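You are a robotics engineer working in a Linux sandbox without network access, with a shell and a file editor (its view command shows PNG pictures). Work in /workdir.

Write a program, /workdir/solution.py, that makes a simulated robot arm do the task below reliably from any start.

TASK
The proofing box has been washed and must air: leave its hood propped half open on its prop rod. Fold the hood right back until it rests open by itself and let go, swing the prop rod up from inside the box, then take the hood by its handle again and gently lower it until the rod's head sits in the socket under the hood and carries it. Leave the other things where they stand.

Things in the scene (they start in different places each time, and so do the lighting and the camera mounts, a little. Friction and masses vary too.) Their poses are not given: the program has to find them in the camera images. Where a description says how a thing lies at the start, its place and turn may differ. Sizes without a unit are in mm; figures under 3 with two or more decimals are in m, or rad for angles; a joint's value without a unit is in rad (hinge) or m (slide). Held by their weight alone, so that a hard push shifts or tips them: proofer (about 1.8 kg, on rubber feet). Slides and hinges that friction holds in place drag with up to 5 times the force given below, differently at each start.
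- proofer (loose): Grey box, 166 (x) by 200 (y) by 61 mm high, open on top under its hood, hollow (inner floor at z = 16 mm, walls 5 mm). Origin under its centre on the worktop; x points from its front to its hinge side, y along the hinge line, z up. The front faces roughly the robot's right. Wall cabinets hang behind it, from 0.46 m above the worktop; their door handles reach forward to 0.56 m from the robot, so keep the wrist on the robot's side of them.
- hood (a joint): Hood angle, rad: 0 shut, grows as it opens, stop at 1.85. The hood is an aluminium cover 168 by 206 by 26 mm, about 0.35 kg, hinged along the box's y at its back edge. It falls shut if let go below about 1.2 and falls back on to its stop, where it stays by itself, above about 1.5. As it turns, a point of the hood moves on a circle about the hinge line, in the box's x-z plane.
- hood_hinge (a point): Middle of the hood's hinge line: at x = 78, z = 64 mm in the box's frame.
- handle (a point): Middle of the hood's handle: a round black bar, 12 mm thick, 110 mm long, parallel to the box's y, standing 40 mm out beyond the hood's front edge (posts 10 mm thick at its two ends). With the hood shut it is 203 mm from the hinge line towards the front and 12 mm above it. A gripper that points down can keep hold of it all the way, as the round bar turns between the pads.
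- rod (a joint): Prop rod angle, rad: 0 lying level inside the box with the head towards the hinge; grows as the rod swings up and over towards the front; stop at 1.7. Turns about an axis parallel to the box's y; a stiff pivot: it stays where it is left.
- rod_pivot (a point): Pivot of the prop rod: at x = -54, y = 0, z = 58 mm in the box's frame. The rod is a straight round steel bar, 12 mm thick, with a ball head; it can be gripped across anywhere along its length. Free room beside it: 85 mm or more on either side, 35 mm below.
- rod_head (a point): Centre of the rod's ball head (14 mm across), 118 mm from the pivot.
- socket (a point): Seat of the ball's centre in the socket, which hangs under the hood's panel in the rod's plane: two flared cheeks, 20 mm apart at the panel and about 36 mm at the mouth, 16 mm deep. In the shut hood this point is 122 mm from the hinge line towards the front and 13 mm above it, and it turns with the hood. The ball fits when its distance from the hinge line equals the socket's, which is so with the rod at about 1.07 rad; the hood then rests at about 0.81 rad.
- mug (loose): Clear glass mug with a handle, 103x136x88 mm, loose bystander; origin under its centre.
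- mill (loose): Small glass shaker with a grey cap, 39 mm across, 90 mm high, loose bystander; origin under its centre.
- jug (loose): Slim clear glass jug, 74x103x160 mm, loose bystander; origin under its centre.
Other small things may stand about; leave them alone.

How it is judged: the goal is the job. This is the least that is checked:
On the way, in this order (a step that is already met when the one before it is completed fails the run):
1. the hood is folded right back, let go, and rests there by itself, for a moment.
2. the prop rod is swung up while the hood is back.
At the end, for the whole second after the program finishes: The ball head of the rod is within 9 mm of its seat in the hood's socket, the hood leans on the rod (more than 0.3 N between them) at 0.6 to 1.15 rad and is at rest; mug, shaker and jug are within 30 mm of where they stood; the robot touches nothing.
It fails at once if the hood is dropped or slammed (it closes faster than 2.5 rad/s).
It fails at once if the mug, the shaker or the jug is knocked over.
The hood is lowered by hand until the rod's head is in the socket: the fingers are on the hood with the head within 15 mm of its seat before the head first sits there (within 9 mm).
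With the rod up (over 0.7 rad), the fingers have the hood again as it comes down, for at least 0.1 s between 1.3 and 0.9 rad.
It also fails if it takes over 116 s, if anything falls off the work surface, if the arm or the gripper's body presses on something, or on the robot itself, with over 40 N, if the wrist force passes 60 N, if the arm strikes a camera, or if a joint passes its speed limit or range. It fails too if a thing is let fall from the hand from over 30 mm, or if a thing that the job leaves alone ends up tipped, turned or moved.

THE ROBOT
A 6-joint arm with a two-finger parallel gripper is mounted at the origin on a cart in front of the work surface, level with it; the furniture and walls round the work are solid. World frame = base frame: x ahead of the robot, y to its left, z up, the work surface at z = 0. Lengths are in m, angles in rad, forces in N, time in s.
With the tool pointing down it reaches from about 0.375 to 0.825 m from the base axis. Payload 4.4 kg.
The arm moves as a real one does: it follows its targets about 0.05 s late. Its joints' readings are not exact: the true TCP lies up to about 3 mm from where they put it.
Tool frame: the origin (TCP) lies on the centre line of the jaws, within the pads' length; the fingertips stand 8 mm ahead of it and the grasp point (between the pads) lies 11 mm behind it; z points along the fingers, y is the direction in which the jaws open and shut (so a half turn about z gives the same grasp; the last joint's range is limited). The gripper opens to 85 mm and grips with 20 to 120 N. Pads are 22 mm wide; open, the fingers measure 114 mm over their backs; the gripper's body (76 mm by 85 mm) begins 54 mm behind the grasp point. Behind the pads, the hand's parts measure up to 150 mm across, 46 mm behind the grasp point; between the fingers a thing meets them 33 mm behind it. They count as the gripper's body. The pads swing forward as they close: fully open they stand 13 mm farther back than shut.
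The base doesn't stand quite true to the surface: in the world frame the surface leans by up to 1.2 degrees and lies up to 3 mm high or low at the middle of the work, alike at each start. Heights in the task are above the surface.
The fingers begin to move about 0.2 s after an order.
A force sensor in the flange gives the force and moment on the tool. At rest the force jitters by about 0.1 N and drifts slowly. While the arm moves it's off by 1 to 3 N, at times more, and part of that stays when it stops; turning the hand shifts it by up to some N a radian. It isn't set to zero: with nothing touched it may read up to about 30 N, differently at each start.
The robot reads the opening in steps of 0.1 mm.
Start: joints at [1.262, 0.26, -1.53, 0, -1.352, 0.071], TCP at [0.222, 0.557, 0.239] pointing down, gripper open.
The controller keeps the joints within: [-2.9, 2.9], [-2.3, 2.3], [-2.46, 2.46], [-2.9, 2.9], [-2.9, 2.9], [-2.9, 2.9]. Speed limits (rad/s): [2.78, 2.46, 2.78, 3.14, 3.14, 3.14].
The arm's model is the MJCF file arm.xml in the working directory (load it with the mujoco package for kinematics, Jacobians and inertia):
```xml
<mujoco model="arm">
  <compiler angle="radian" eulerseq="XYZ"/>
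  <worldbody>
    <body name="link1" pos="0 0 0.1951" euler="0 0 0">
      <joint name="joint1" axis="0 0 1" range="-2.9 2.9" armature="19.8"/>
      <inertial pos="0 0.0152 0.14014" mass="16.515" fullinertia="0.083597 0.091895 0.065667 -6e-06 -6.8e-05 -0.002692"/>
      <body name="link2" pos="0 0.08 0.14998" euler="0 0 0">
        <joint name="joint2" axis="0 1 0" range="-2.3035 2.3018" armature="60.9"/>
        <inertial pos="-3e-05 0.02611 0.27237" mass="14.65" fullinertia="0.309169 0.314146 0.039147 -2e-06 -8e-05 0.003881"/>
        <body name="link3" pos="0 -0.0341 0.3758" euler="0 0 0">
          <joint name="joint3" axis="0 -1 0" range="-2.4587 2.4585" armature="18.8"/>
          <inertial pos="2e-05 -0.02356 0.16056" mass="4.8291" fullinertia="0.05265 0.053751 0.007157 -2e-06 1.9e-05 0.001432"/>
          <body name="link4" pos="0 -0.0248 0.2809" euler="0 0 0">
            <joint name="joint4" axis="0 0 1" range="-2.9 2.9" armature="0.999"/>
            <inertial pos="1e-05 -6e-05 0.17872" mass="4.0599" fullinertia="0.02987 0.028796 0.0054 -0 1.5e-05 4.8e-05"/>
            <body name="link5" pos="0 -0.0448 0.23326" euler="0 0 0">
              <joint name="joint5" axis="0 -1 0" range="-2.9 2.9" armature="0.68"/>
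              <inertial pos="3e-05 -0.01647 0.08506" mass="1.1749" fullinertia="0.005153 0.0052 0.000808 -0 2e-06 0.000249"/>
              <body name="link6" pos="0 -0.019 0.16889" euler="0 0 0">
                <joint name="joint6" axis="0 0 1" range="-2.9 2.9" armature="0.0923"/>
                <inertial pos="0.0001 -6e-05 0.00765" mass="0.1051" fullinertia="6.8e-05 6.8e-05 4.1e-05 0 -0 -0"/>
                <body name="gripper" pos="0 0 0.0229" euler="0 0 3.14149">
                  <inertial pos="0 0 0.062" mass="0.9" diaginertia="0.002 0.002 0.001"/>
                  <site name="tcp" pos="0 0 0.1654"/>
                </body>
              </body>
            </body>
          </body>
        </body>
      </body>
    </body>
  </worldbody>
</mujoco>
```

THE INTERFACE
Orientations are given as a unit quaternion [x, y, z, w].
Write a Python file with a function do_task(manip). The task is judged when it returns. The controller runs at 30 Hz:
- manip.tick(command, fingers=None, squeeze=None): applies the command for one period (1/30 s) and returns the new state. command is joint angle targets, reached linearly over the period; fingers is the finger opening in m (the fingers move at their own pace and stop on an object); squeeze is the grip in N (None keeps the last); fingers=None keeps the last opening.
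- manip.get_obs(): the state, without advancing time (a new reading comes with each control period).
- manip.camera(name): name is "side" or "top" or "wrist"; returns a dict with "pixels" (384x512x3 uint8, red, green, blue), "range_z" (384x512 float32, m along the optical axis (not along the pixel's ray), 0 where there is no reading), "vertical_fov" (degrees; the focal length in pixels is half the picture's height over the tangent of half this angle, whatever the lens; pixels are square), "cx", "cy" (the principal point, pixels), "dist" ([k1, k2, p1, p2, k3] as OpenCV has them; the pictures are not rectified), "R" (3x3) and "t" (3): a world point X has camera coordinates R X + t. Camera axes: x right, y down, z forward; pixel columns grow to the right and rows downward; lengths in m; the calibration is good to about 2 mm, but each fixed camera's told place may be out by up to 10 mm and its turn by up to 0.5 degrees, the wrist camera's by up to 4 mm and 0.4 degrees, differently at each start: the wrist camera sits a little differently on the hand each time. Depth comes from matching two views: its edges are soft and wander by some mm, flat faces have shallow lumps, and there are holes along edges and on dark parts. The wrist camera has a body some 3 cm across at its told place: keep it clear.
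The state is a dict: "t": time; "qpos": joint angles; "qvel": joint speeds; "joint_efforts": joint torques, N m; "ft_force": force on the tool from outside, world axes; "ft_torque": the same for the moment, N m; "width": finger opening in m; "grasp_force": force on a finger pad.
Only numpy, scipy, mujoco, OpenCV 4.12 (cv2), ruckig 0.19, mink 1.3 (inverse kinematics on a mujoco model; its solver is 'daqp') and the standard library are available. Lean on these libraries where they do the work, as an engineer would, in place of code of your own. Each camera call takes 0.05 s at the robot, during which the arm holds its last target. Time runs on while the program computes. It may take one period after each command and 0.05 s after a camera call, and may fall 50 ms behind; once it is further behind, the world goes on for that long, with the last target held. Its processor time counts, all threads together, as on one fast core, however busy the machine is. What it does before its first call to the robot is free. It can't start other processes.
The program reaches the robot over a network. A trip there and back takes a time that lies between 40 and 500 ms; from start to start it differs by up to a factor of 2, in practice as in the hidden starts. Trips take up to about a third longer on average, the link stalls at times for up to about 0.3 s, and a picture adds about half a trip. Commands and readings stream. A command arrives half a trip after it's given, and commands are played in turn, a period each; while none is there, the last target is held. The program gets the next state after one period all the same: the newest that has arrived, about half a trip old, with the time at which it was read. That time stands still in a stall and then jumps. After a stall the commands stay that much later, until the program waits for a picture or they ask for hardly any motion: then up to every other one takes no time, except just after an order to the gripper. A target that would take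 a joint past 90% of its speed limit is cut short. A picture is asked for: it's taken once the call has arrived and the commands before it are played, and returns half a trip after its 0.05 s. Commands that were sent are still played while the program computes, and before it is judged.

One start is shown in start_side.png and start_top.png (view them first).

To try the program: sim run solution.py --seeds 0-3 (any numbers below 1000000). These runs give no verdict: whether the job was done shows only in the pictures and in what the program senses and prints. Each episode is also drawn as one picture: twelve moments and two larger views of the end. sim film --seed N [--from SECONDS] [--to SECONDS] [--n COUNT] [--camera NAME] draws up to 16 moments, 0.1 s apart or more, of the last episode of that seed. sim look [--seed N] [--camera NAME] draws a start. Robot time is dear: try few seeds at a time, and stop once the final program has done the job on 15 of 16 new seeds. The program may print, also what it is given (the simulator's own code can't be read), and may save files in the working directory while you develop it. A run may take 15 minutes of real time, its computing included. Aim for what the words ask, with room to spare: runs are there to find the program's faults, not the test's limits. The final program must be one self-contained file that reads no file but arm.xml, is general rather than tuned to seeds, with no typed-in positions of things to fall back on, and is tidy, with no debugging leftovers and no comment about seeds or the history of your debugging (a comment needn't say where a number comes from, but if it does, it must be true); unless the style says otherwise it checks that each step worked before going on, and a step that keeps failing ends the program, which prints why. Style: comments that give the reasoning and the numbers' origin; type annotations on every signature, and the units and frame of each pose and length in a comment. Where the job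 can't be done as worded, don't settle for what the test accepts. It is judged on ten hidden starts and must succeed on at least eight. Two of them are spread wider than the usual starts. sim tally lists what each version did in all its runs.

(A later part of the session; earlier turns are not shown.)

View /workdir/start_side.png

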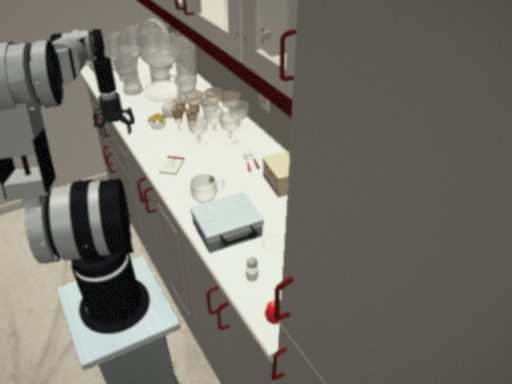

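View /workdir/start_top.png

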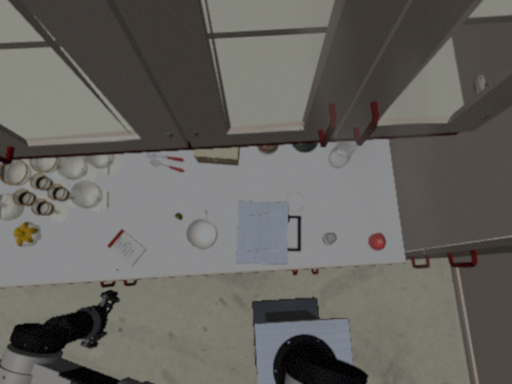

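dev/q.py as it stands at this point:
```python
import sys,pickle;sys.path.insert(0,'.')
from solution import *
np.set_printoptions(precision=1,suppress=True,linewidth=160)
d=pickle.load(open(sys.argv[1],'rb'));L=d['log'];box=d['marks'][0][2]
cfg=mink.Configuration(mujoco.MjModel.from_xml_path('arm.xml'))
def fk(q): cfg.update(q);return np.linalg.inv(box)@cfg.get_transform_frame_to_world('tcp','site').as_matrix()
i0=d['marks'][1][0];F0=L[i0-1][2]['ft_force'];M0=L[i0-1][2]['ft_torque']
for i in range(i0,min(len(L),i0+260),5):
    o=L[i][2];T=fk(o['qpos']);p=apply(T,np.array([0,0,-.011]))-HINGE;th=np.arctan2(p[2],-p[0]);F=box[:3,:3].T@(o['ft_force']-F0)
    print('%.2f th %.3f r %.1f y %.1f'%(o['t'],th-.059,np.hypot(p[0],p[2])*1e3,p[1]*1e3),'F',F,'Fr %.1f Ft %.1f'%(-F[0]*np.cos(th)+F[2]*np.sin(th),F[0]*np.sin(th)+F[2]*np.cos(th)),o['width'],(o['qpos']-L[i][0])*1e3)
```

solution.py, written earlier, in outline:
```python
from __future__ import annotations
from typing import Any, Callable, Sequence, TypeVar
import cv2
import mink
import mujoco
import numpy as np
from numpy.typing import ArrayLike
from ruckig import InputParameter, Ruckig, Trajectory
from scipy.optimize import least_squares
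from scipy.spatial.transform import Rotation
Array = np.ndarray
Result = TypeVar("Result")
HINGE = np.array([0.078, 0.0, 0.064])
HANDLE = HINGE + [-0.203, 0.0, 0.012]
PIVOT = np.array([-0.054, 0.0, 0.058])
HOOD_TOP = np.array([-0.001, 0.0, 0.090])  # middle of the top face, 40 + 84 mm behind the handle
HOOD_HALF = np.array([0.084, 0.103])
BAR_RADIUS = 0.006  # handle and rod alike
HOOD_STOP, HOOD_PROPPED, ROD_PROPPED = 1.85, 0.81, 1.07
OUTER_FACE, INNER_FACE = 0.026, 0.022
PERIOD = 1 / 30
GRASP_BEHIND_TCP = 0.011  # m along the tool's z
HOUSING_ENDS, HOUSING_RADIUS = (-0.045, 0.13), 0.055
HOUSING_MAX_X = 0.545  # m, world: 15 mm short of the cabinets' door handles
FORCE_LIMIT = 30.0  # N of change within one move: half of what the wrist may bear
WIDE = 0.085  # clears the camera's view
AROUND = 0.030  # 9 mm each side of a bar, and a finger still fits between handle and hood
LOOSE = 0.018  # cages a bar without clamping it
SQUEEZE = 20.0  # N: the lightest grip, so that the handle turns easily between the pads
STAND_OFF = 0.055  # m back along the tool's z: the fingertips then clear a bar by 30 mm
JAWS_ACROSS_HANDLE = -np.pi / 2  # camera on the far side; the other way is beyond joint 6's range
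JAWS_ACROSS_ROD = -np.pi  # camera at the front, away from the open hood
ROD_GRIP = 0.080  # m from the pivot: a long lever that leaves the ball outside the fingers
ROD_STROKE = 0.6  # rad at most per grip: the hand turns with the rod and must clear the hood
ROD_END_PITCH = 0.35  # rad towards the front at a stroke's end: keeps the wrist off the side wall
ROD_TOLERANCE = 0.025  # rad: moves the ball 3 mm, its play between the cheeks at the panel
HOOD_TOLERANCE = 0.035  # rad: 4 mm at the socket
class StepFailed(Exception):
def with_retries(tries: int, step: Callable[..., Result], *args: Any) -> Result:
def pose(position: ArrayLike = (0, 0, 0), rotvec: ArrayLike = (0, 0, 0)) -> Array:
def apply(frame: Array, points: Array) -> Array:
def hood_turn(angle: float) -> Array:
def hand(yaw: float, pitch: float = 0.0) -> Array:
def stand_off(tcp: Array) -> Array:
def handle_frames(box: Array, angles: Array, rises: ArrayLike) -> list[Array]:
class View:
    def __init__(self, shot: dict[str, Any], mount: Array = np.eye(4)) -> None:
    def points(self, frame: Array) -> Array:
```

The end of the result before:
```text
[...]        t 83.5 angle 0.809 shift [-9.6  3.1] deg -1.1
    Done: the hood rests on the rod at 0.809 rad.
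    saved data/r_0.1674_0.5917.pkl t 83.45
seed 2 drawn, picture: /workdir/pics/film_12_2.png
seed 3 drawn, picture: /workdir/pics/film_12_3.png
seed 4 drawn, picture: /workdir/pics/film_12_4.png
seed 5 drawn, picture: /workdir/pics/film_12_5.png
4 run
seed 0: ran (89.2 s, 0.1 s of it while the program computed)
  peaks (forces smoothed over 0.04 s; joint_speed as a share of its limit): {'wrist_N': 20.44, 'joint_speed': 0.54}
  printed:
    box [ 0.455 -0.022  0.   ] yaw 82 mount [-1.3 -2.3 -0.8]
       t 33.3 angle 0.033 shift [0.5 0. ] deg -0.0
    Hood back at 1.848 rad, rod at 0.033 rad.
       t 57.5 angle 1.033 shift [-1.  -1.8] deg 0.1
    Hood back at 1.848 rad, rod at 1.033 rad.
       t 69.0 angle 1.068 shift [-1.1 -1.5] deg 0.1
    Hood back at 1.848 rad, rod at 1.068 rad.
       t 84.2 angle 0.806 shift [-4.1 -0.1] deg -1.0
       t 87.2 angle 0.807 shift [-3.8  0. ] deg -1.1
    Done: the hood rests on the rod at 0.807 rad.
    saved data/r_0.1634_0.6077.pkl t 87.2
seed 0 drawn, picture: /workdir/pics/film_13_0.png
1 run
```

```bash
cd /workdir; cat > dev/q.py <<'E'
import sys,pickle;sys.path.insert(0,'.')
from solution import *
np.set_printoptions(precision=1,suppress=True,linewidth=200,floatmode='fixed',sign=' ')
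d=pickle.load(open(sys.argv[1],'rb'));L=d['log'];box=d['marks'][0][2]
cfg=mink.Configuration(mujoco.MjModel.from_xml_path('arm.xml'))
def fk(q): cfg.update(q);return np.linalg.inv(box)@cfg.get_transform_frame_to_world('tcp','site').as_matrix()
cl=[m[0] for m in d['marks'] if m[1]=='clamp'];ce=[m[0] for m in d['marks'] if m[1]=='carry end']+[len(L)]
for n in map(int,sys.argv[2:]):
  i0=cl[n];F0=L[i0-1][2]['ft_force'];M0=L[i0-1][2]['ft_torque'];print('--',n)
  Q=np.array([l[0] for l in L[i0:ce[n]]]);Qd=np.array([np.interp(np.arange(0,len(Q),.1),np.arange(len(Q)),Q[:,j]) for j in range(6)]).T
  for i in range(i0+20,ce[n],5):
    o=L[i][2];T=fk(o['qpos']);p=apply(T,np.array([0,0,-.011]))-PIVOT;th=np.arctan2(p[2],p[0]);F=box[:3,:3].T@(o['ft_force']-F0)
    e=o['qpos']-Qd;e=e[(e**2).sum(1).argmin()]
    print('%.2f th %.3f r %.1f y %.1f pitch %.3f'%(o['t'],th,np.hypot(p[0],p[2])*1e3,p[1]*1e3,np.arctan2(T[0,2],-T[2,2])),'F',F,'Fr %5.1f Ft %5.1f'%(F[0]*np.cos(th)+F[2]*np.sin(th),-F[0]*np.sin(th)+F[2]*np.cos(th)),e*1e3,o['qvel']*100)
E
python dev/q.py data/r_0.1866_0.5952.pkl 1 2;python dev/q.py data/r_0.1674_0.5917.pkl 1 2
```

```text
-- 1
39.50 th 0.028 r 80.0 y -0.6 pitch -0.172 F [ 0.1 -0.3 -0.1] Fr   0.1 Ft  -0.1 [ 0.0 -0.3  0.1 -0.1 -0.0  0.1] [ 0.0  0.0 -0.0  0.0  0.0 -0.0]
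39.67 th 0.028 r 80.0 y -0.6 pitch -0.172 F [ 0.3  0.0 -0.1] Fr   0.3 Ft  -0.1 [ 0.0 -0.3  0.1 -0.1  0.0  0.1] [ 0.0  0.0  0.0 -0.0 -0.1  0.1]
39.82 th 0.028 r 80.0 y -0.6 pitch -0.172 F [ 0.3 -0.2 -0.0] Fr   0.3 Ft  -0.0 [ 0.0 -0.3  0.1 -0.1  0.0  0.1] [ 0.0  0.0 -0.0  0.1  0.0 -0.1]
39.98 th 0.028 r 80.2 y -0.9 pitch -0.172 F [-5.0 -6.3  1.7] Fr  -5.0 Ft   1.8 [-0.0 -0.4  0.2 -0.1  0.9  0.0] [-0.0  0.0 -0.0  0.0 -0.1  0.0]
40.10 th 0.028 r 80.2 y -0.9 pitch -0.172 F [-5.1 -6.3  1.8] Fr  -5.1 Ft   2.0 [-0.0 -0.4  0.2 -0.1  0.9  0.0] [-0.0  0.0 -0.0 -0.1 -0.1  0.0]
40.33 th 0.028 r 80.2 y -0.9 pitch -0.172 F [-5.2 -6.3  1.9] Fr  -5.1 Ft   2.0 [-0.0 -0.4  0.2 -0.1  0.9  0.0] [-0.0 -0.0 -0.0 -0.0  0.1 -0.0]
40.50 th 0.028 r 80.2 y -0.9 pitch -0.172 F [-5.3 -6.4  1.7] Fr  -5.2 Ft   1.8 [-0.0 -0.4  0.2 -0.2  0.9  0.0] [ 0.0 -0.1 -0.1  0.2  0.2  0.0]
40.66 th 0.029 r 80.1 y -1.0 pitch -0.169 F [-2.8 -4.4 -2.4] Fr  -2.9 Ft  -2.3 [-0.0  0.7  0.8 -0.3  0.7 -0.6] [-3.0 -2.0 -0.9  4.7  1.4 -6.3]
40.84 th 0.039 r 80.2 y -0.9 pitch -0.152 F [-0.4 -6.8 -1.6] Fr  -0.5 Ft  -1.5 [ 0.2  1.8  0.7 -0.4  1.5 -0.9] [ -7.9  -7.4  -3.1  12.8   4.1 -15.4]
41.00 th 0.067 r 80.2 y -1.0 pitch -0.127 F [ 0.8 -5.2 -1.4] Fr   0.7 Ft  -1.4 [ 0.2  1.2  0.8 -0.2  1.3 -0.7] [-10.9 -10.2  -4.2  17.5   4.9 -20.6]
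41.16 th 0.101 r 80.3 y -1.1 pitch -0.098 F [ 2.7 -4.5 -1.6] Fr   2.5 Ft  -1.9 [ 0.5  0.3  0.6 -0.5  0.9  0.1] [-11.4  -9.7  -3.9  18.3   4.4 -21.7]
41.34 th 0.135 r 80.5 y -1.1 pitch -0.066 F [ 4.0 -4.9 -1.2] Fr   3.8 Ft  -1.7 [ 0.5 -0.3  0.5 -0.1  1.0  0.2] [-11.6  -8.4  -3.3  18.7   3.7 -22.4]
41.52 th 0.165 r 80.6 y -1.1 pitch -0.035 F [ 5.1 -4.8 -0.8] Fr   4.9 Ft  -1.6 [ 0.4 -0.3  0.5  0.4  1.2 -0.2] [-12.0  -7.8  -2.9  19.2   3.0 -23.0]
41.67 th 0.192 r 80.7 y -1.1 pitch -0.007 F [ 6.1 -3.6 -0.0] Fr   6.0 Ft  -1.2 [ 0.7 -0.2  0.6  0.3  1.2  0.2] [-12.3  -7.4  -2.5  19.7   2.0 -23.6]
41.81 th 0.216 r 80.8 y -1.2 pitch 0.017 F [ 7.6 -4.0 -0.0] Fr   7.5 Ft  -1.7 [ 0.8 -0.3  0.7  0.5  1.2  0.2] [-12.6  -6.9  -2.3  20.1   1.7 -24.0]
41.99 th 0.248 r 81.0 y -1.2 pitch 0.049 F [ 8.5 -3.3  1.7] Fr   8.7 Ft  -0.4 [ 0.9 -0.4  0.7  0.7  1.3  0.2] [-13.1  -6.2  -2.1  20.4   0.8 -24.5]
42.17 th 0.280 r 81.1 y -1.2 pitch 0.081 F [ 9.2 -3.9  1.8] Fr   9.3 Ft  -0.8 [ 1.0 -0.5  0.8  1.0  1.3  0.2] [-13.4  -5.6  -1.6  20.8   0.0 -24.9]
42.33 th 0.307 r 81.2 y -1.4 pitch 0.109 F [ 9.8 -1.2  2.8] Fr  10.2 Ft  -0.3 [ 1.4 -0.5  0.7  0.9  2.0  0.7] [-13.7  -4.9  -1.7  21.2   0.0 -25.3]
42.52 th 0.335 r 81.3 y -1.7 pitch 0.142 F [ 8.7  4.3  2.8] Fr   9.2 Ft  -0.2 [ 1.6 -0.5  0.0  1.4  4.2  0.8] [-14.1  -4.1  -1.5  20.8  -0.1 -25.6]
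42.67 th 0.357 r 81.0 y -2.4 pitch 0.168 F [ 5.6  7.9  3.5] Fr   6.4 Ft   1.3 [ 1.0 -0.5 -0.7  1.6  7.3  0.1] [-14.5  -3.4  -1.2  20.8  -0.1 -25.8]
42.85 th 0.390 r 81.1 y -2.5 pitch 0.200 F [ 8.7  6.0  4.5] Fr   9.8 Ft   0.8 [ 1.1 -0.5 -0.6  1.9  7.4 -0.0] [-14.6  -3.0  -0.3  21.3  -3.5 -25.9]
43.02 th 0.421 r 81.1 y -2.6 pitch 0.230 F [ 8.8  6.2  4.6] Fr   9.9 Ft   0.6 [ 0.9 -0.7 -0.5  2.4  7.4 -0.5] [-14.9  -2.3  -0.1  20.6  -3.9 -25.7]
43.16 th 0.445 r 81.0 y -2.7 pitch 0.253 F [ 9.3  5.1  5.3] Fr  10.7 Ft   0.8 [ 0.9 -0.7 -0.5  2.4  7.5 -0.5] [-15.0  -1.6  -0.0  21.1  -4.7 -25.8]
43.35 th 0.477 r 81.0 y -2.8 pitch 0.287 F [ 12.0   2.8   6.9] Fr  13.9 Ft   0.6 [ 1.2 -0.9 -0.9  2.4  8.2 -0.2] [-15.1  -0.8   0.0  21.1  -5.5 -25.7]
43.52 th 0.504 r 80.6 y -2.7 pitch 0.315 F [11.5 -1.1  7.8] Fr  13.9 Ft   1.3 [ 0.7 -1.1 -1.7  3.0  8.8 -1.0] [-14.7  -0.0   0.1  19.1  -5.6 -23.7]
43.68 th 0.528 r 80.0 y -2.5 pitch 0.338 F [11.6 -3.0  8.0] Fr  14.0 Ft   1.0 [-0.1 -1.5 -2.7  2.9  9.3 -0.7] [ -9.8  -0.1  -0.0  12.0  -4.1 -15.0]
43.81 th 0.539 r 79.8 y -2.4 pitch 0.347 F [12.0 -4.3  8.1] Fr  14.5 Ft   0.8 [-0.4 -2.0 -3.1  2.9  9.5 -0.4] [-4.6 -0.0 -0.1  6.1 -1.9 -7.2]
43.99 th 0.542 r 79.9 y -2.4 pitch 0.351 F [10.4 -4.8  7.3] Fr  12.7 Ft   0.9 [-0.3 -2.2 -3.3  3.0  9.7 -0.6] [ 0.0 -0.1  0.1 -0.0 -0.0 -0.1]
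-- 2
49.45 th 0.551 r 80.2 y -0.8 pitch -0.172 F [ 0.1  0.1  0.4] Fr   0.2 Ft   0.3 [ 0.0 -0.4  0.3 -0.0 -0.0  0.0] [ 0.0  0.0 -0.1 -0.0 -0.0  0.1]
49.62 th 0.551 r 80.2 y -0.8 pitch -0.172 F [ 0.0 -0.0  0.2] Fr   0.1 Ft   0.2 [ 0.0 -0.4  0.3 -0.0 -0.0  0.0] [-0.0 -0.0  0.0  0.0 -0.0 -0.0]
49.77 th 0.551 r 80.2 y -0.8 pitch -0.172 F [ 0.0  0.1  0.3] Fr   0.2 Ft   0.2 [ 0.0 -0.3  0.3 -0.0 -0.0  0.0] [-0.0 -0.0 -0.0 -0.0  0.0  0.0]
49.98 th 0.549 r 80.4 y -1.3 pitch -0.171 F [-3.9 -7.1  0.9] Fr  -2.8 Ft   2.7 [ 0.1 -0.3  0.4 -0.3  1.4  0.2] [ 0.0  0.0 -0.0  0.0  0.1  0.0]
50.16 th 0.549 r 80.4 y -1.3 pitch -0.171 F [-3.5 -7.2  0.7] Fr  -2.7 Ft   2.4 [ 0.1 -0.3  0.4 -0.3  1.4  0.2] [-0.1 -0.0  0.1  0.0 -0.0  0.0]
50.25 th 0.549 r 80.4 y -1.3 pitch -0.171 F [-3.9 -7.0  0.7] Fr  -2.9 Ft   2.7 [ 0.1 -0.3  0.4 -0.3  1.4  0.2] [-0.0  0.0  0.0 -0.1 -0.0  0.0]
50.48 th 0.550 r 80.3 y -1.3 pitch -0.171 F [ 0.9 -6.1  0.5] Fr   1.1 Ft  -0.0 [-0.0 -0.1  0.5 -0.5  1.3 -0.0] [-1.0 -0.0  0.2  0.3  0.1 -3.3]
50.62 th 0.549 r 80.3 y -1.3 pitch -0.165 F [ 3.9 -6.7  1.6] Fr   4.2 Ft  -0.7 [ 0.3  1.1  0.8 -0.3  1.8 -0.6] [-4.4 -3.3 -2.1  6.7  3.4 -8.4]
50.72 th 0.554 r 80.3 y -1.3 pitch -0.157 F [ 4.2 -7.5  2.1] Fr   4.7 Ft  -0.5 [ 0.6  1.5  0.8 -0.2  2.3 -0.8] [ -7.3  -6.1  -2.6  10.1   3.5 -12.9]
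50.98 th 0.600 r 80.6 y -1.4 pitch -0.115 F [ 5.2 -6.4  1.4] Fr   5.1 Ft  -1.8 [ 0.7  0.4  0.7 -0.1  1.9 -0.4] [-12.9  -9.9  -4.0  17.2   4.5 -21.1]
51.12 th 0.628 r 80.7 y -1.4 pitch -0.090 F [ 5.9 -5.7  2.0] Fr   5.9 Ft  -1.9 [ 0.6 -0.4  0.5 -0.1  1.8  0.0] [-12.9  -8.8  -3.6  17.7   4.0 -21.9]
51.26 th 0.651 r 80.9 y -1.5 pitch -0.067 F [ 7.8 -5.2  3.3] Fr   8.2 Ft  -2.1 [ 0.7 -0.5  0.6  0.1  1.8  0.0] [-13.1  -8.0  -3.0  18.0   3.5 -22.4]
51.44 th 0.682 r 81.0 y -1.5 pitch -0.035 F [ 9.7 -3.9  5.9] Fr  11.2 Ft  -1.5 [ 0.6 -0.7  0.7  0.7  1.8 -0.1] [-11.8  -6.9  -2.5  14.8   2.1 -16.0]
51.59 th 0.700 r 81.2 y -1.5 pitch -0.016 F [ 6.7 -5.6  4.9] Fr   8.3 Ft  -0.6 [ 1.4 -0.6  0.8  0.2  1.7 -0.4] [-13.2  -5.3  -2.3  18.9   3.2 -22.9]
51.79 th 0.734 r 81.3 y -1.6 pitch 0.020 F [10.3 -3.4  9.1] Fr  13.7 Ft  -0.1 [ 1.5 -0.2  1.3  0.7  1.7  0.3] [-14.4  -6.8  -2.2  19.2   1.0 -23.9]
51.98 th 0.769 r 81.6 y -1.7 pitch 0.054 F [12.1 -3.3 10.2] Fr  15.8 Ft  -1.0 [ 1.2 -1.1  1.0  1.2  1.6 -0.0] [-14.7  -5.4  -1.7  19.8   0.5 -24.5]
52.15 th 0.797 r 81.7 y -1.8 pitch 0.083 F [13.0 -2.0 12.4] Fr  17.9 Ft  -0.6 [ 1.4 -1.1  1.2  1.6  1.6 -0.0] [-14.9  -4.6  -1.3  20.1  -0.0 -24.8]
52.32 th 0.823 r 81.9 y -2.0 pitch 0.113 F [ 13.8   2.3  15.4] Fr  20.7 Ft   0.3 [ 1.5 -1.2  1.1  2.1  2.5  0.1] [-15.2  -3.9  -1.2  20.5  -0.1 -25.1]
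52.48 th 0.847 r 81.9 y -2.4 pitch 0.143 F [ 15.6   9.5  17.3] Fr  23.3 Ft  -0.2 [ 1.8 -1.3  0.6  2.9  4.7  0.3] [-15.5  -3.0  -1.1  20.9  -0.1 -25.1]
-- 1
37.19 th 0.006 r 82.1 y -0.0 pitch -0.183 F [ 0.2  0.2  0.0] Fr   0.2 Ft   0.0 [ 0.0 -0.4  0.1 -0.1 -0.0  0.1] [ 0.0 -0.0  0.0  0.1 -0.0 -0.0]
37.55 th 0.006 r 82.1 y -0.0 pitch -0.183 F [-0.2  0.2 -0.2] Fr  -0.2 Ft  -0.2 [ 0.0 -0.4  0.1 -0.1  0.0  0.1] [ 0.0  0.0  0.0  0.0 -0.1 -0.0]
37.68 th 0.006 r 82.1 y -0.0 pitch -0.183 F [ 0.2  0.2  0.2] Fr   0.2 Ft   0.2 [ 0.0 -0.4  0.1 -0.1  0.0  0.1] [ 0.0 -0.0  0.0 -0.1  0.0 -0.0]
37.89 th 0.006 r 82.1 y -0.0 pitch -0.183 F [ 1.0  3.5  1.6] Fr   1.0 Ft   1.6 [ 0.0 -0.4  0.1 -0.0 -0.0  0.1] [-0.1  0.0 -0.0  0.0  0.1  0.1]
38.05 th 0.006 r 82.1 y -0.0 pitch -0.183 F [ 1.1  3.6  1.8] Fr   1.1 Ft   1.8 [ 0.0 -0.4  0.1 -0.0 -0.0  0.1] [-0.1 -0.1  0.1  0.0 -0.1 -0.0]
38.18 th 0.006 r 82.1 y -0.0 pitch -0.183 F [ 1.0  3.5  1.6] Fr   1.0 Ft   1.6 [ 0.0 -0.4  0.1 -0.0 -0.0  0.1] [ 0.0 -0.0 -0.0  0.0  0.0  0.0]
38.36 th 0.006 r 82.1 y -0.0 pitch -0.183 F [ 1.1  3.3  1.5] Fr   1.1 Ft   1.5 [ 0.0 -0.4  0.1 -0.0 -0.0  0.1] [-0.0 -0.0 -0.0 -0.0 -0.1  0.0]
38.52 th 0.005 r 82.2 y 0.1 pitch -0.180 F [-2.7  0.4 -0.3] Fr  -2.7 Ft  -0.3 [ 0.3  0.9  0.6  0.1 -0.3 -0.7] [-3.6 -1.8 -0.3  5.7  2.3 -6.9]
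38.73 th 0.020 r 82.2 y 0.3 pitch -0.158 F [ 1.1 -2.9 -1.2] Fr   1.1 Ft  -1.2 [ 0.3  1.2 -0.1  0.3  0.9 -0.7] [ -9.6  -8.1  -1.8  15.6   2.3 -18.7]
38.89 th 0.058 r 82.2 y 0.1 pitch -0.129 F [ 3.7  0.1 -2.5] Fr   3.5 Ft  -2.7 [ 0.1 -0.7 -0.1  0.5  0.0  0.1] [-12.2  -9.4  -2.0  19.6   2.5 -23.3]
39.06 th 0.091 r 82.3 y 0.0 pitch -0.099 F [ 6.2  1.2 -2.3] Fr   5.9 Ft  -2.9 [ 0.3 -1.5 -0.3  0.2 -0.1  0.9] [-12.3  -7.5  -1.5  19.8   2.3 -24.0]
39.23 th 0.118 r 82.4 y 0.0 pitch -0.070 F [ 7.5  1.2 -0.9] Fr   7.3 Ft  -1.8 [ 0.5 -1.1 -0.2  0.3  0.1  0.9] [-12.6  -6.8  -1.0  20.2   1.4 -24.5]
39.38 th 0.145 r 82.5 y 0.0 pitch -0.042 F [ 8.0  1.1 -1.4] Fr   7.7 Ft  -2.5 [ 0.4 -1.2 -0.2  0.8  0.1  0.5] [-13.0  -6.5  -0.8  20.5   0.8 -24.9]
39.56 th 0.175 r 82.6 y -0.0 pitch -0.011 F [ 8.8  1.3 -0.2] Fr   8.6 Ft  -1.7 [ 0.7 -1.3 -0.2  0.6  0.2  1.0] [-13.4  -5.8  -0.5  20.8  -0.0 -25.3]
39.73 th 0.203 r 82.7 y -0.2 pitch 0.019 F [ 8.4  4.4 -0.0] Fr   8.2 Ft  -1.7 [ 0.8 -1.4 -0.4  0.8  1.1  1.1] [-13.6  -5.1  -0.5  21.1  -0.0 -25.6]
39.88 th 0.226 r 82.6 y -0.6 pitch 0.045 F [ 5.6  7.3 -0.4] Fr   5.3 Ft  -1.7 [ 0.3 -1.5 -0.9  1.2  3.0  0.3] [-14.2  -4.4  -0.2  20.9  -0.1 -25.8]
40.05 th 0.252 r 82.4 y -1.4 pitch 0.076 F [ 2.7  9.5  0.0] Fr   2.6 Ft  -0.6 [-0.2 -1.5 -1.7  1.2  6.7 -0.0] [-14.5  -3.8  -0.1  21.0  -0.0 -25.9]
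40.18 th 0.272 r 82.3 y -1.4 pitch 0.100 F [ 7.2  3.1  1.3] Fr   7.3 Ft  -0.7 [-0.1 -1.6 -2.5  1.5  8.1 -0.2] [-14.4  -3.4  -0.0  21.7  -2.2 -26.1]
40.38 th 0.300 r 82.1 y -1.1 pitch 0.135 F [ 8.1 -3.1  2.7] Fr   8.5 Ft   0.2 [ 0.2 -2.1 -4.4  1.7 10.1 -0.4] [-14.8  -2.6   0.0  20.6  -3.4 -26.1]
40.56 th 0.322 r 81.2 y -0.1 pitch 0.164 F [ 6.1 -7.6  2.1] Fr   6.4 Ft   0.1 [-0.3 -2.4 -6.6  1.4 11.1 -0.9] [-15.3  -1.6  -0.0  20.6  -4.8 -26.1]
40.73 th 0.340 r 80.2 y 1.4 pitch 0.193 F [ 3.8 -8.9  1.1] Fr   4.0 Ft  -0.2 [-1.1 -2.5 -9.3  1.7 11.2 -1.9] [-15.4  -0.8   0.1  20.5  -5.7 -25.8]
40.88 th 0.363 r 79.8 y 2.1 pitch 0.220 F [ 2.9 -7.2  1.3] Fr   3.2 Ft   0.1 [ -0.9  -2.4 -10.3   1.5  11.0  -1.4] [-15.3  -0.1   2.5  20.6  -6.9 -25.3]
41.06 th 0.397 r 80.0 y 2.0 pitch 0.251 F [ 3.5 -6.1  1.6] Fr   3.9 Ft   0.1 [ -1.1  -2.9 -10.0   2.0  10.3  -1.8] [-15.4  -0.0   2.0  20.1  -7.3 -25.1]
41.20 th 0.427 r 80.1 y 1.9 pitch 0.276 F [ 3.4 -4.9  0.3] Fr   3.2 Ft  -1.1 [ -1.3  -4.2 -10.2   2.3   9.8  -2.2] [-15.5   0.1   2.3  19.5  -8.2 -24.6]
41.39 th 0.475 r 80.4 y 1.8 pitch 0.309 F [-0.6 -3.1 -2.8] Fr  -1.8 Ft  -2.2 [ -1.7  -7.4 -10.7   2.0   8.6  -2.3] [-15.2   0.0   2.9  17.7 -10.6 -23.3]
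41.49 th 0.507 r 80.7 y 1.6 pitch 0.324 F [-6.1  1.1 -7.7] Fr  -9.1 Ft  -3.8 [-2.2 -8.6 -8.8  0.5  5.0 -1.7] [-13.2   2.5   5.6  14.3 -11.7 -19.1]
41.73 th 0.522 r 80.9 y 0.8 pitch 0.347 F [-3.2  4.6  0.1] Fr  -2.8 Ft   1.7 [-1.5 -2.3 -3.3  0.4  2.1 -0.3] [-3.5  2.6  1.2  5.0 -2.0 -5.5]
41.90 th 0.523 r 81.1 y 0.7 pitch 0.350 F [-6.9  4.7 -7.0] Fr  -9.5 Ft  -2.6 [-1.0 -1.3 -2.4  0.0  1.2 -0.3] [-0.0 -0.0  0.4 -0.1 -0.6  0.0]
-- 2
46.88 th 0.527 r 82.0 y -0.1 pitch -0.183 F [-0.1 -0.1 -0.0] Fr  -0.1 Ft   0.0 [ 0.0 -0.4  0.3 -0.1 -0.0  0.0] [-0.0  0.0 -0.0  0.0  0.1  0.0]
47.08 th 0.526 r 82.0 y 0.0 pitch -0.183 F [ 0.6  7.5  2.8] Fr   1.9 Ft   2.1 [ 0.1 -0.3  0.2  0.2 -0.2  0.2] [ 0.0 -0.1 -0.5  1.4 -0.0 -0.0]
47.25 th 0.519 r 81.7 y 0.9 pitch -0.182 F [ 9.5  6.7  7.9] Fr  12.1 Ft   2.1 [ 0.5 -0.2 -1.0  1.1 -0.2  0.7] [ 0.1 -0.0  0.1  0.0 -0.1 -0.0]
47.40 th 0.519 r 81.7 y 0.9 pitch -0.182 F [ 9.5  6.7  7.9] Fr  12.2 Ft   2.2 [ 0.5 -0.2 -1.0  1.1 -0.2  0.7] [ 0.0  0.0 -0.0 -0.0 -0.0  0.0]
47.54 th 0.519 r 81.7 y 0.9 pitch -0.182 F [ 9.8  6.4  8.3] Fr  12.6 Ft   2.3 [ 0.5 -0.2 -0.9  1.1 -0.2  0.7] [-0.0  0.0 -0.0  0.0 -0.0 -0.0]
47.77 th 0.520 r 81.9 y 1.0 pitch -0.178 F [ 3.4  4.1  0.6] Fr   3.3 Ft  -1.2 [ 1.2  0.9 -0.4  1.1 -0.7 -0.5] [-4.6 -2.3 -0.2  6.4  2.1 -8.0]
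47.93 th 0.532 r 81.8 y 1.0 pitch -0.160 F [ 7.8  3.8  3.8] Fr   8.7 Ft  -0.7 [ 1.7  1.8 -0.2  1.0 -0.2 -0.3] [-10.1  -6.5  -1.7  14.0   2.7 -17.6]
48.09 th 0.560 r 82.0 y 0.9 pitch -0.135 F [ 7.9  4.5  3.4] Fr   8.5 Ft  -1.3 [ 1.4  0.8 -0.3  1.4 -0.4 -0.6] [-13.8  -8.5  -1.8  18.3   2.4 -23.0]
48.23 th 0.589 r 82.1 y 0.9 pitch -0.109 F [ 8.1  5.7  4.4] Fr   9.2 Ft  -0.9 [ 1.2 -0.2 -0.5  1.4 -0.7 -0.1] [-14.0  -7.6  -1.4  18.7   2.2 -23.6]
48.42 th 0.618 r 82.3 y 0.8 pitch -0.078 F [ 9.2  6.3  5.3] Fr  10.6 Ft  -1.0 [ 1.8 -0.2 -0.4  1.1 -0.7  0.3] [-14.2  -5.8  -0.7  19.5   1.7 -24.2]
48.58 th 0.645 r 82.4 y 0.7 pitch -0.050 F [ 11.4   7.0   8.5] Fr  14.2 Ft  -0.1 [ 1.5 -0.3 -0.1  1.9 -0.8 -0.1] [-14.6  -6.0  -0.5  19.5   0.5 -24.5]
48.75 th 0.674 r 82.6 y 0.7 pitch -0.020 F [ 12.2   7.0   8.9] Fr  15.1 Ft  -0.7 [ 2.0 -0.5 -0.1  1.4 -1.0  0.7] [-14.9  -5.1  -0.1  19.9  -0.0 -24.9]
48.92 th 0.701 r 82.6 y 0.6 pitch 0.010 F [ 12.2   9.6  10.1] Fr  15.8 Ft  -0.2 [ 2.1 -0.7 -0.3  1.7 -0.4  0.8] [-15.3  -4.2  -0.1  20.4   0.1 -25.2]
49.02 th 0.718 r 82.5 y 0.4 pitch 0.029 F [ 11.8   9.2   9.8] Fr  15.4 Ft  -0.4 [ 2.0 -0.8 -0.6  1.9  0.7  0.3] [-15.5  -3.7   0.2  19.4  -0.1 -25.2]
49.26 th 0.752 r 82.0 y -0.1 pitch 0.070 F [ 12.0   8.3  10.3] Fr  15.8 Ft  -0.7 [ 1.9 -0.8 -2.3  2.0  4.9  0.3] [-15.8  -2.6  -0.0  20.3  -0.0 -25.8]
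49.41 th 0.772 r 81.4 y -0.3 pitch 0.097 F [ 14.3   4.9  14.0] Fr  20.1 Ft   0.1 [ 1.4 -1.0 -3.9  2.8  8.2 -0.6] [-15.9  -2.0   0.3  20.8  -2.7 -26.2]
49.58 th 0.792 r 80.9 y 0.1 pitch 0.127 F [16.1 -4.7 15.1] Fr  22.0 Ft  -0.9 [ 1.8 -1.5 -6.2  3.7 10.6 -0.9] [-16.2  -1.2  -0.3  19.1  -2.6 -25.7]
49.74 th 0.819 r 79.4 y 1.2 pitch 0.154 F [10.7 -8.8 11.3] Fr  15.5 Ft  -0.1 [ 0.8 -1.8 -9.1  3.0 11.7 -1.7] [-16.7  -0.1   0.6  19.2  -4.5 -25.7]
49.92 th 0.855 r 79.4 y 1.3 pitch 0.186 F [10.8 -7.0 11.0] Fr  15.4 Ft  -0.9 [ 0.6 -2.2 -8.9  3.1 10.9 -1.6] [-16.6   0.0   2.4  19.7  -6.0 -25.3]
50.08 th 0.887 r 79.7 y 1.2 pitch 0.212 F [ 9.3 -6.2  8.7] Fr  12.6 Ft  -1.7 [ 0.5 -3.8 -9.2  3.0 10.5 -1.6] [-16.6   0.0   2.1  19.3  -6.1 -25.0]
50.24 th 0.927 r 80.2 y 1.1 pitch 0.241 F [ 4.3 -4.4  1.4] Fr   3.7 Ft  -2.6 [-0.3 -6.8 -9.9  2.9  9.8 -2.3] [-16.8   0.1   2.2  18.5  -6.9 -24.7]
50.36 th 0.955 r 80.5 y 1.1 pitch 0.261 F [ 2.4 -4.5 -2.4] Fr  -0.6 Ft  -3.3 [ -0.6  -9.1 -10.7   2.3   9.7  -2.2] [-16.8   1.6   2.6  18.9  -7.1 -24.4]
50.58 th 0.991 r 80.7 y 1.0 pitch 0.299 F [ 5.1 -4.6  1.8] Fr   4.3 Ft  -3.2 [ -1.0  -9.1 -10.4   3.6   9.1  -3.0] [-16.3   4.2   3.7  18.6  -8.3 -23.7]
50.74 th 1.017 r 80.9 y 0.8 pitch 0.327 F [ 8.7 -3.7  7.7] Fr  11.1 Ft  -3.3 [-0.9 -8.7 -9.8  4.0  8.6 -2.2] [-13.4   3.9   3.3  14.7  -7.2 -18.4]
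50.92 th 1.034 r 81.0 y 0.7 pitch 0.345 F [10.9 -2.3 12.1] Fr  16.0 Ft  -3.2 [-1.3 -8.2 -9.2  4.8  7.9 -2.0] [-5.9  2.0  1.6  6.5 -3.5 -8.1]
51.07 th 1.038 r 81.0 y 0.7 pitch 0.350 F [10.5 -1.9 11.8] Fr  15.5 Ft  -3.1 [-1.2 -8.2 -9.1  4.9  7.8 -2.0] [-0.7  0.2  0.2  0.8 -0.6 -1.4]
```

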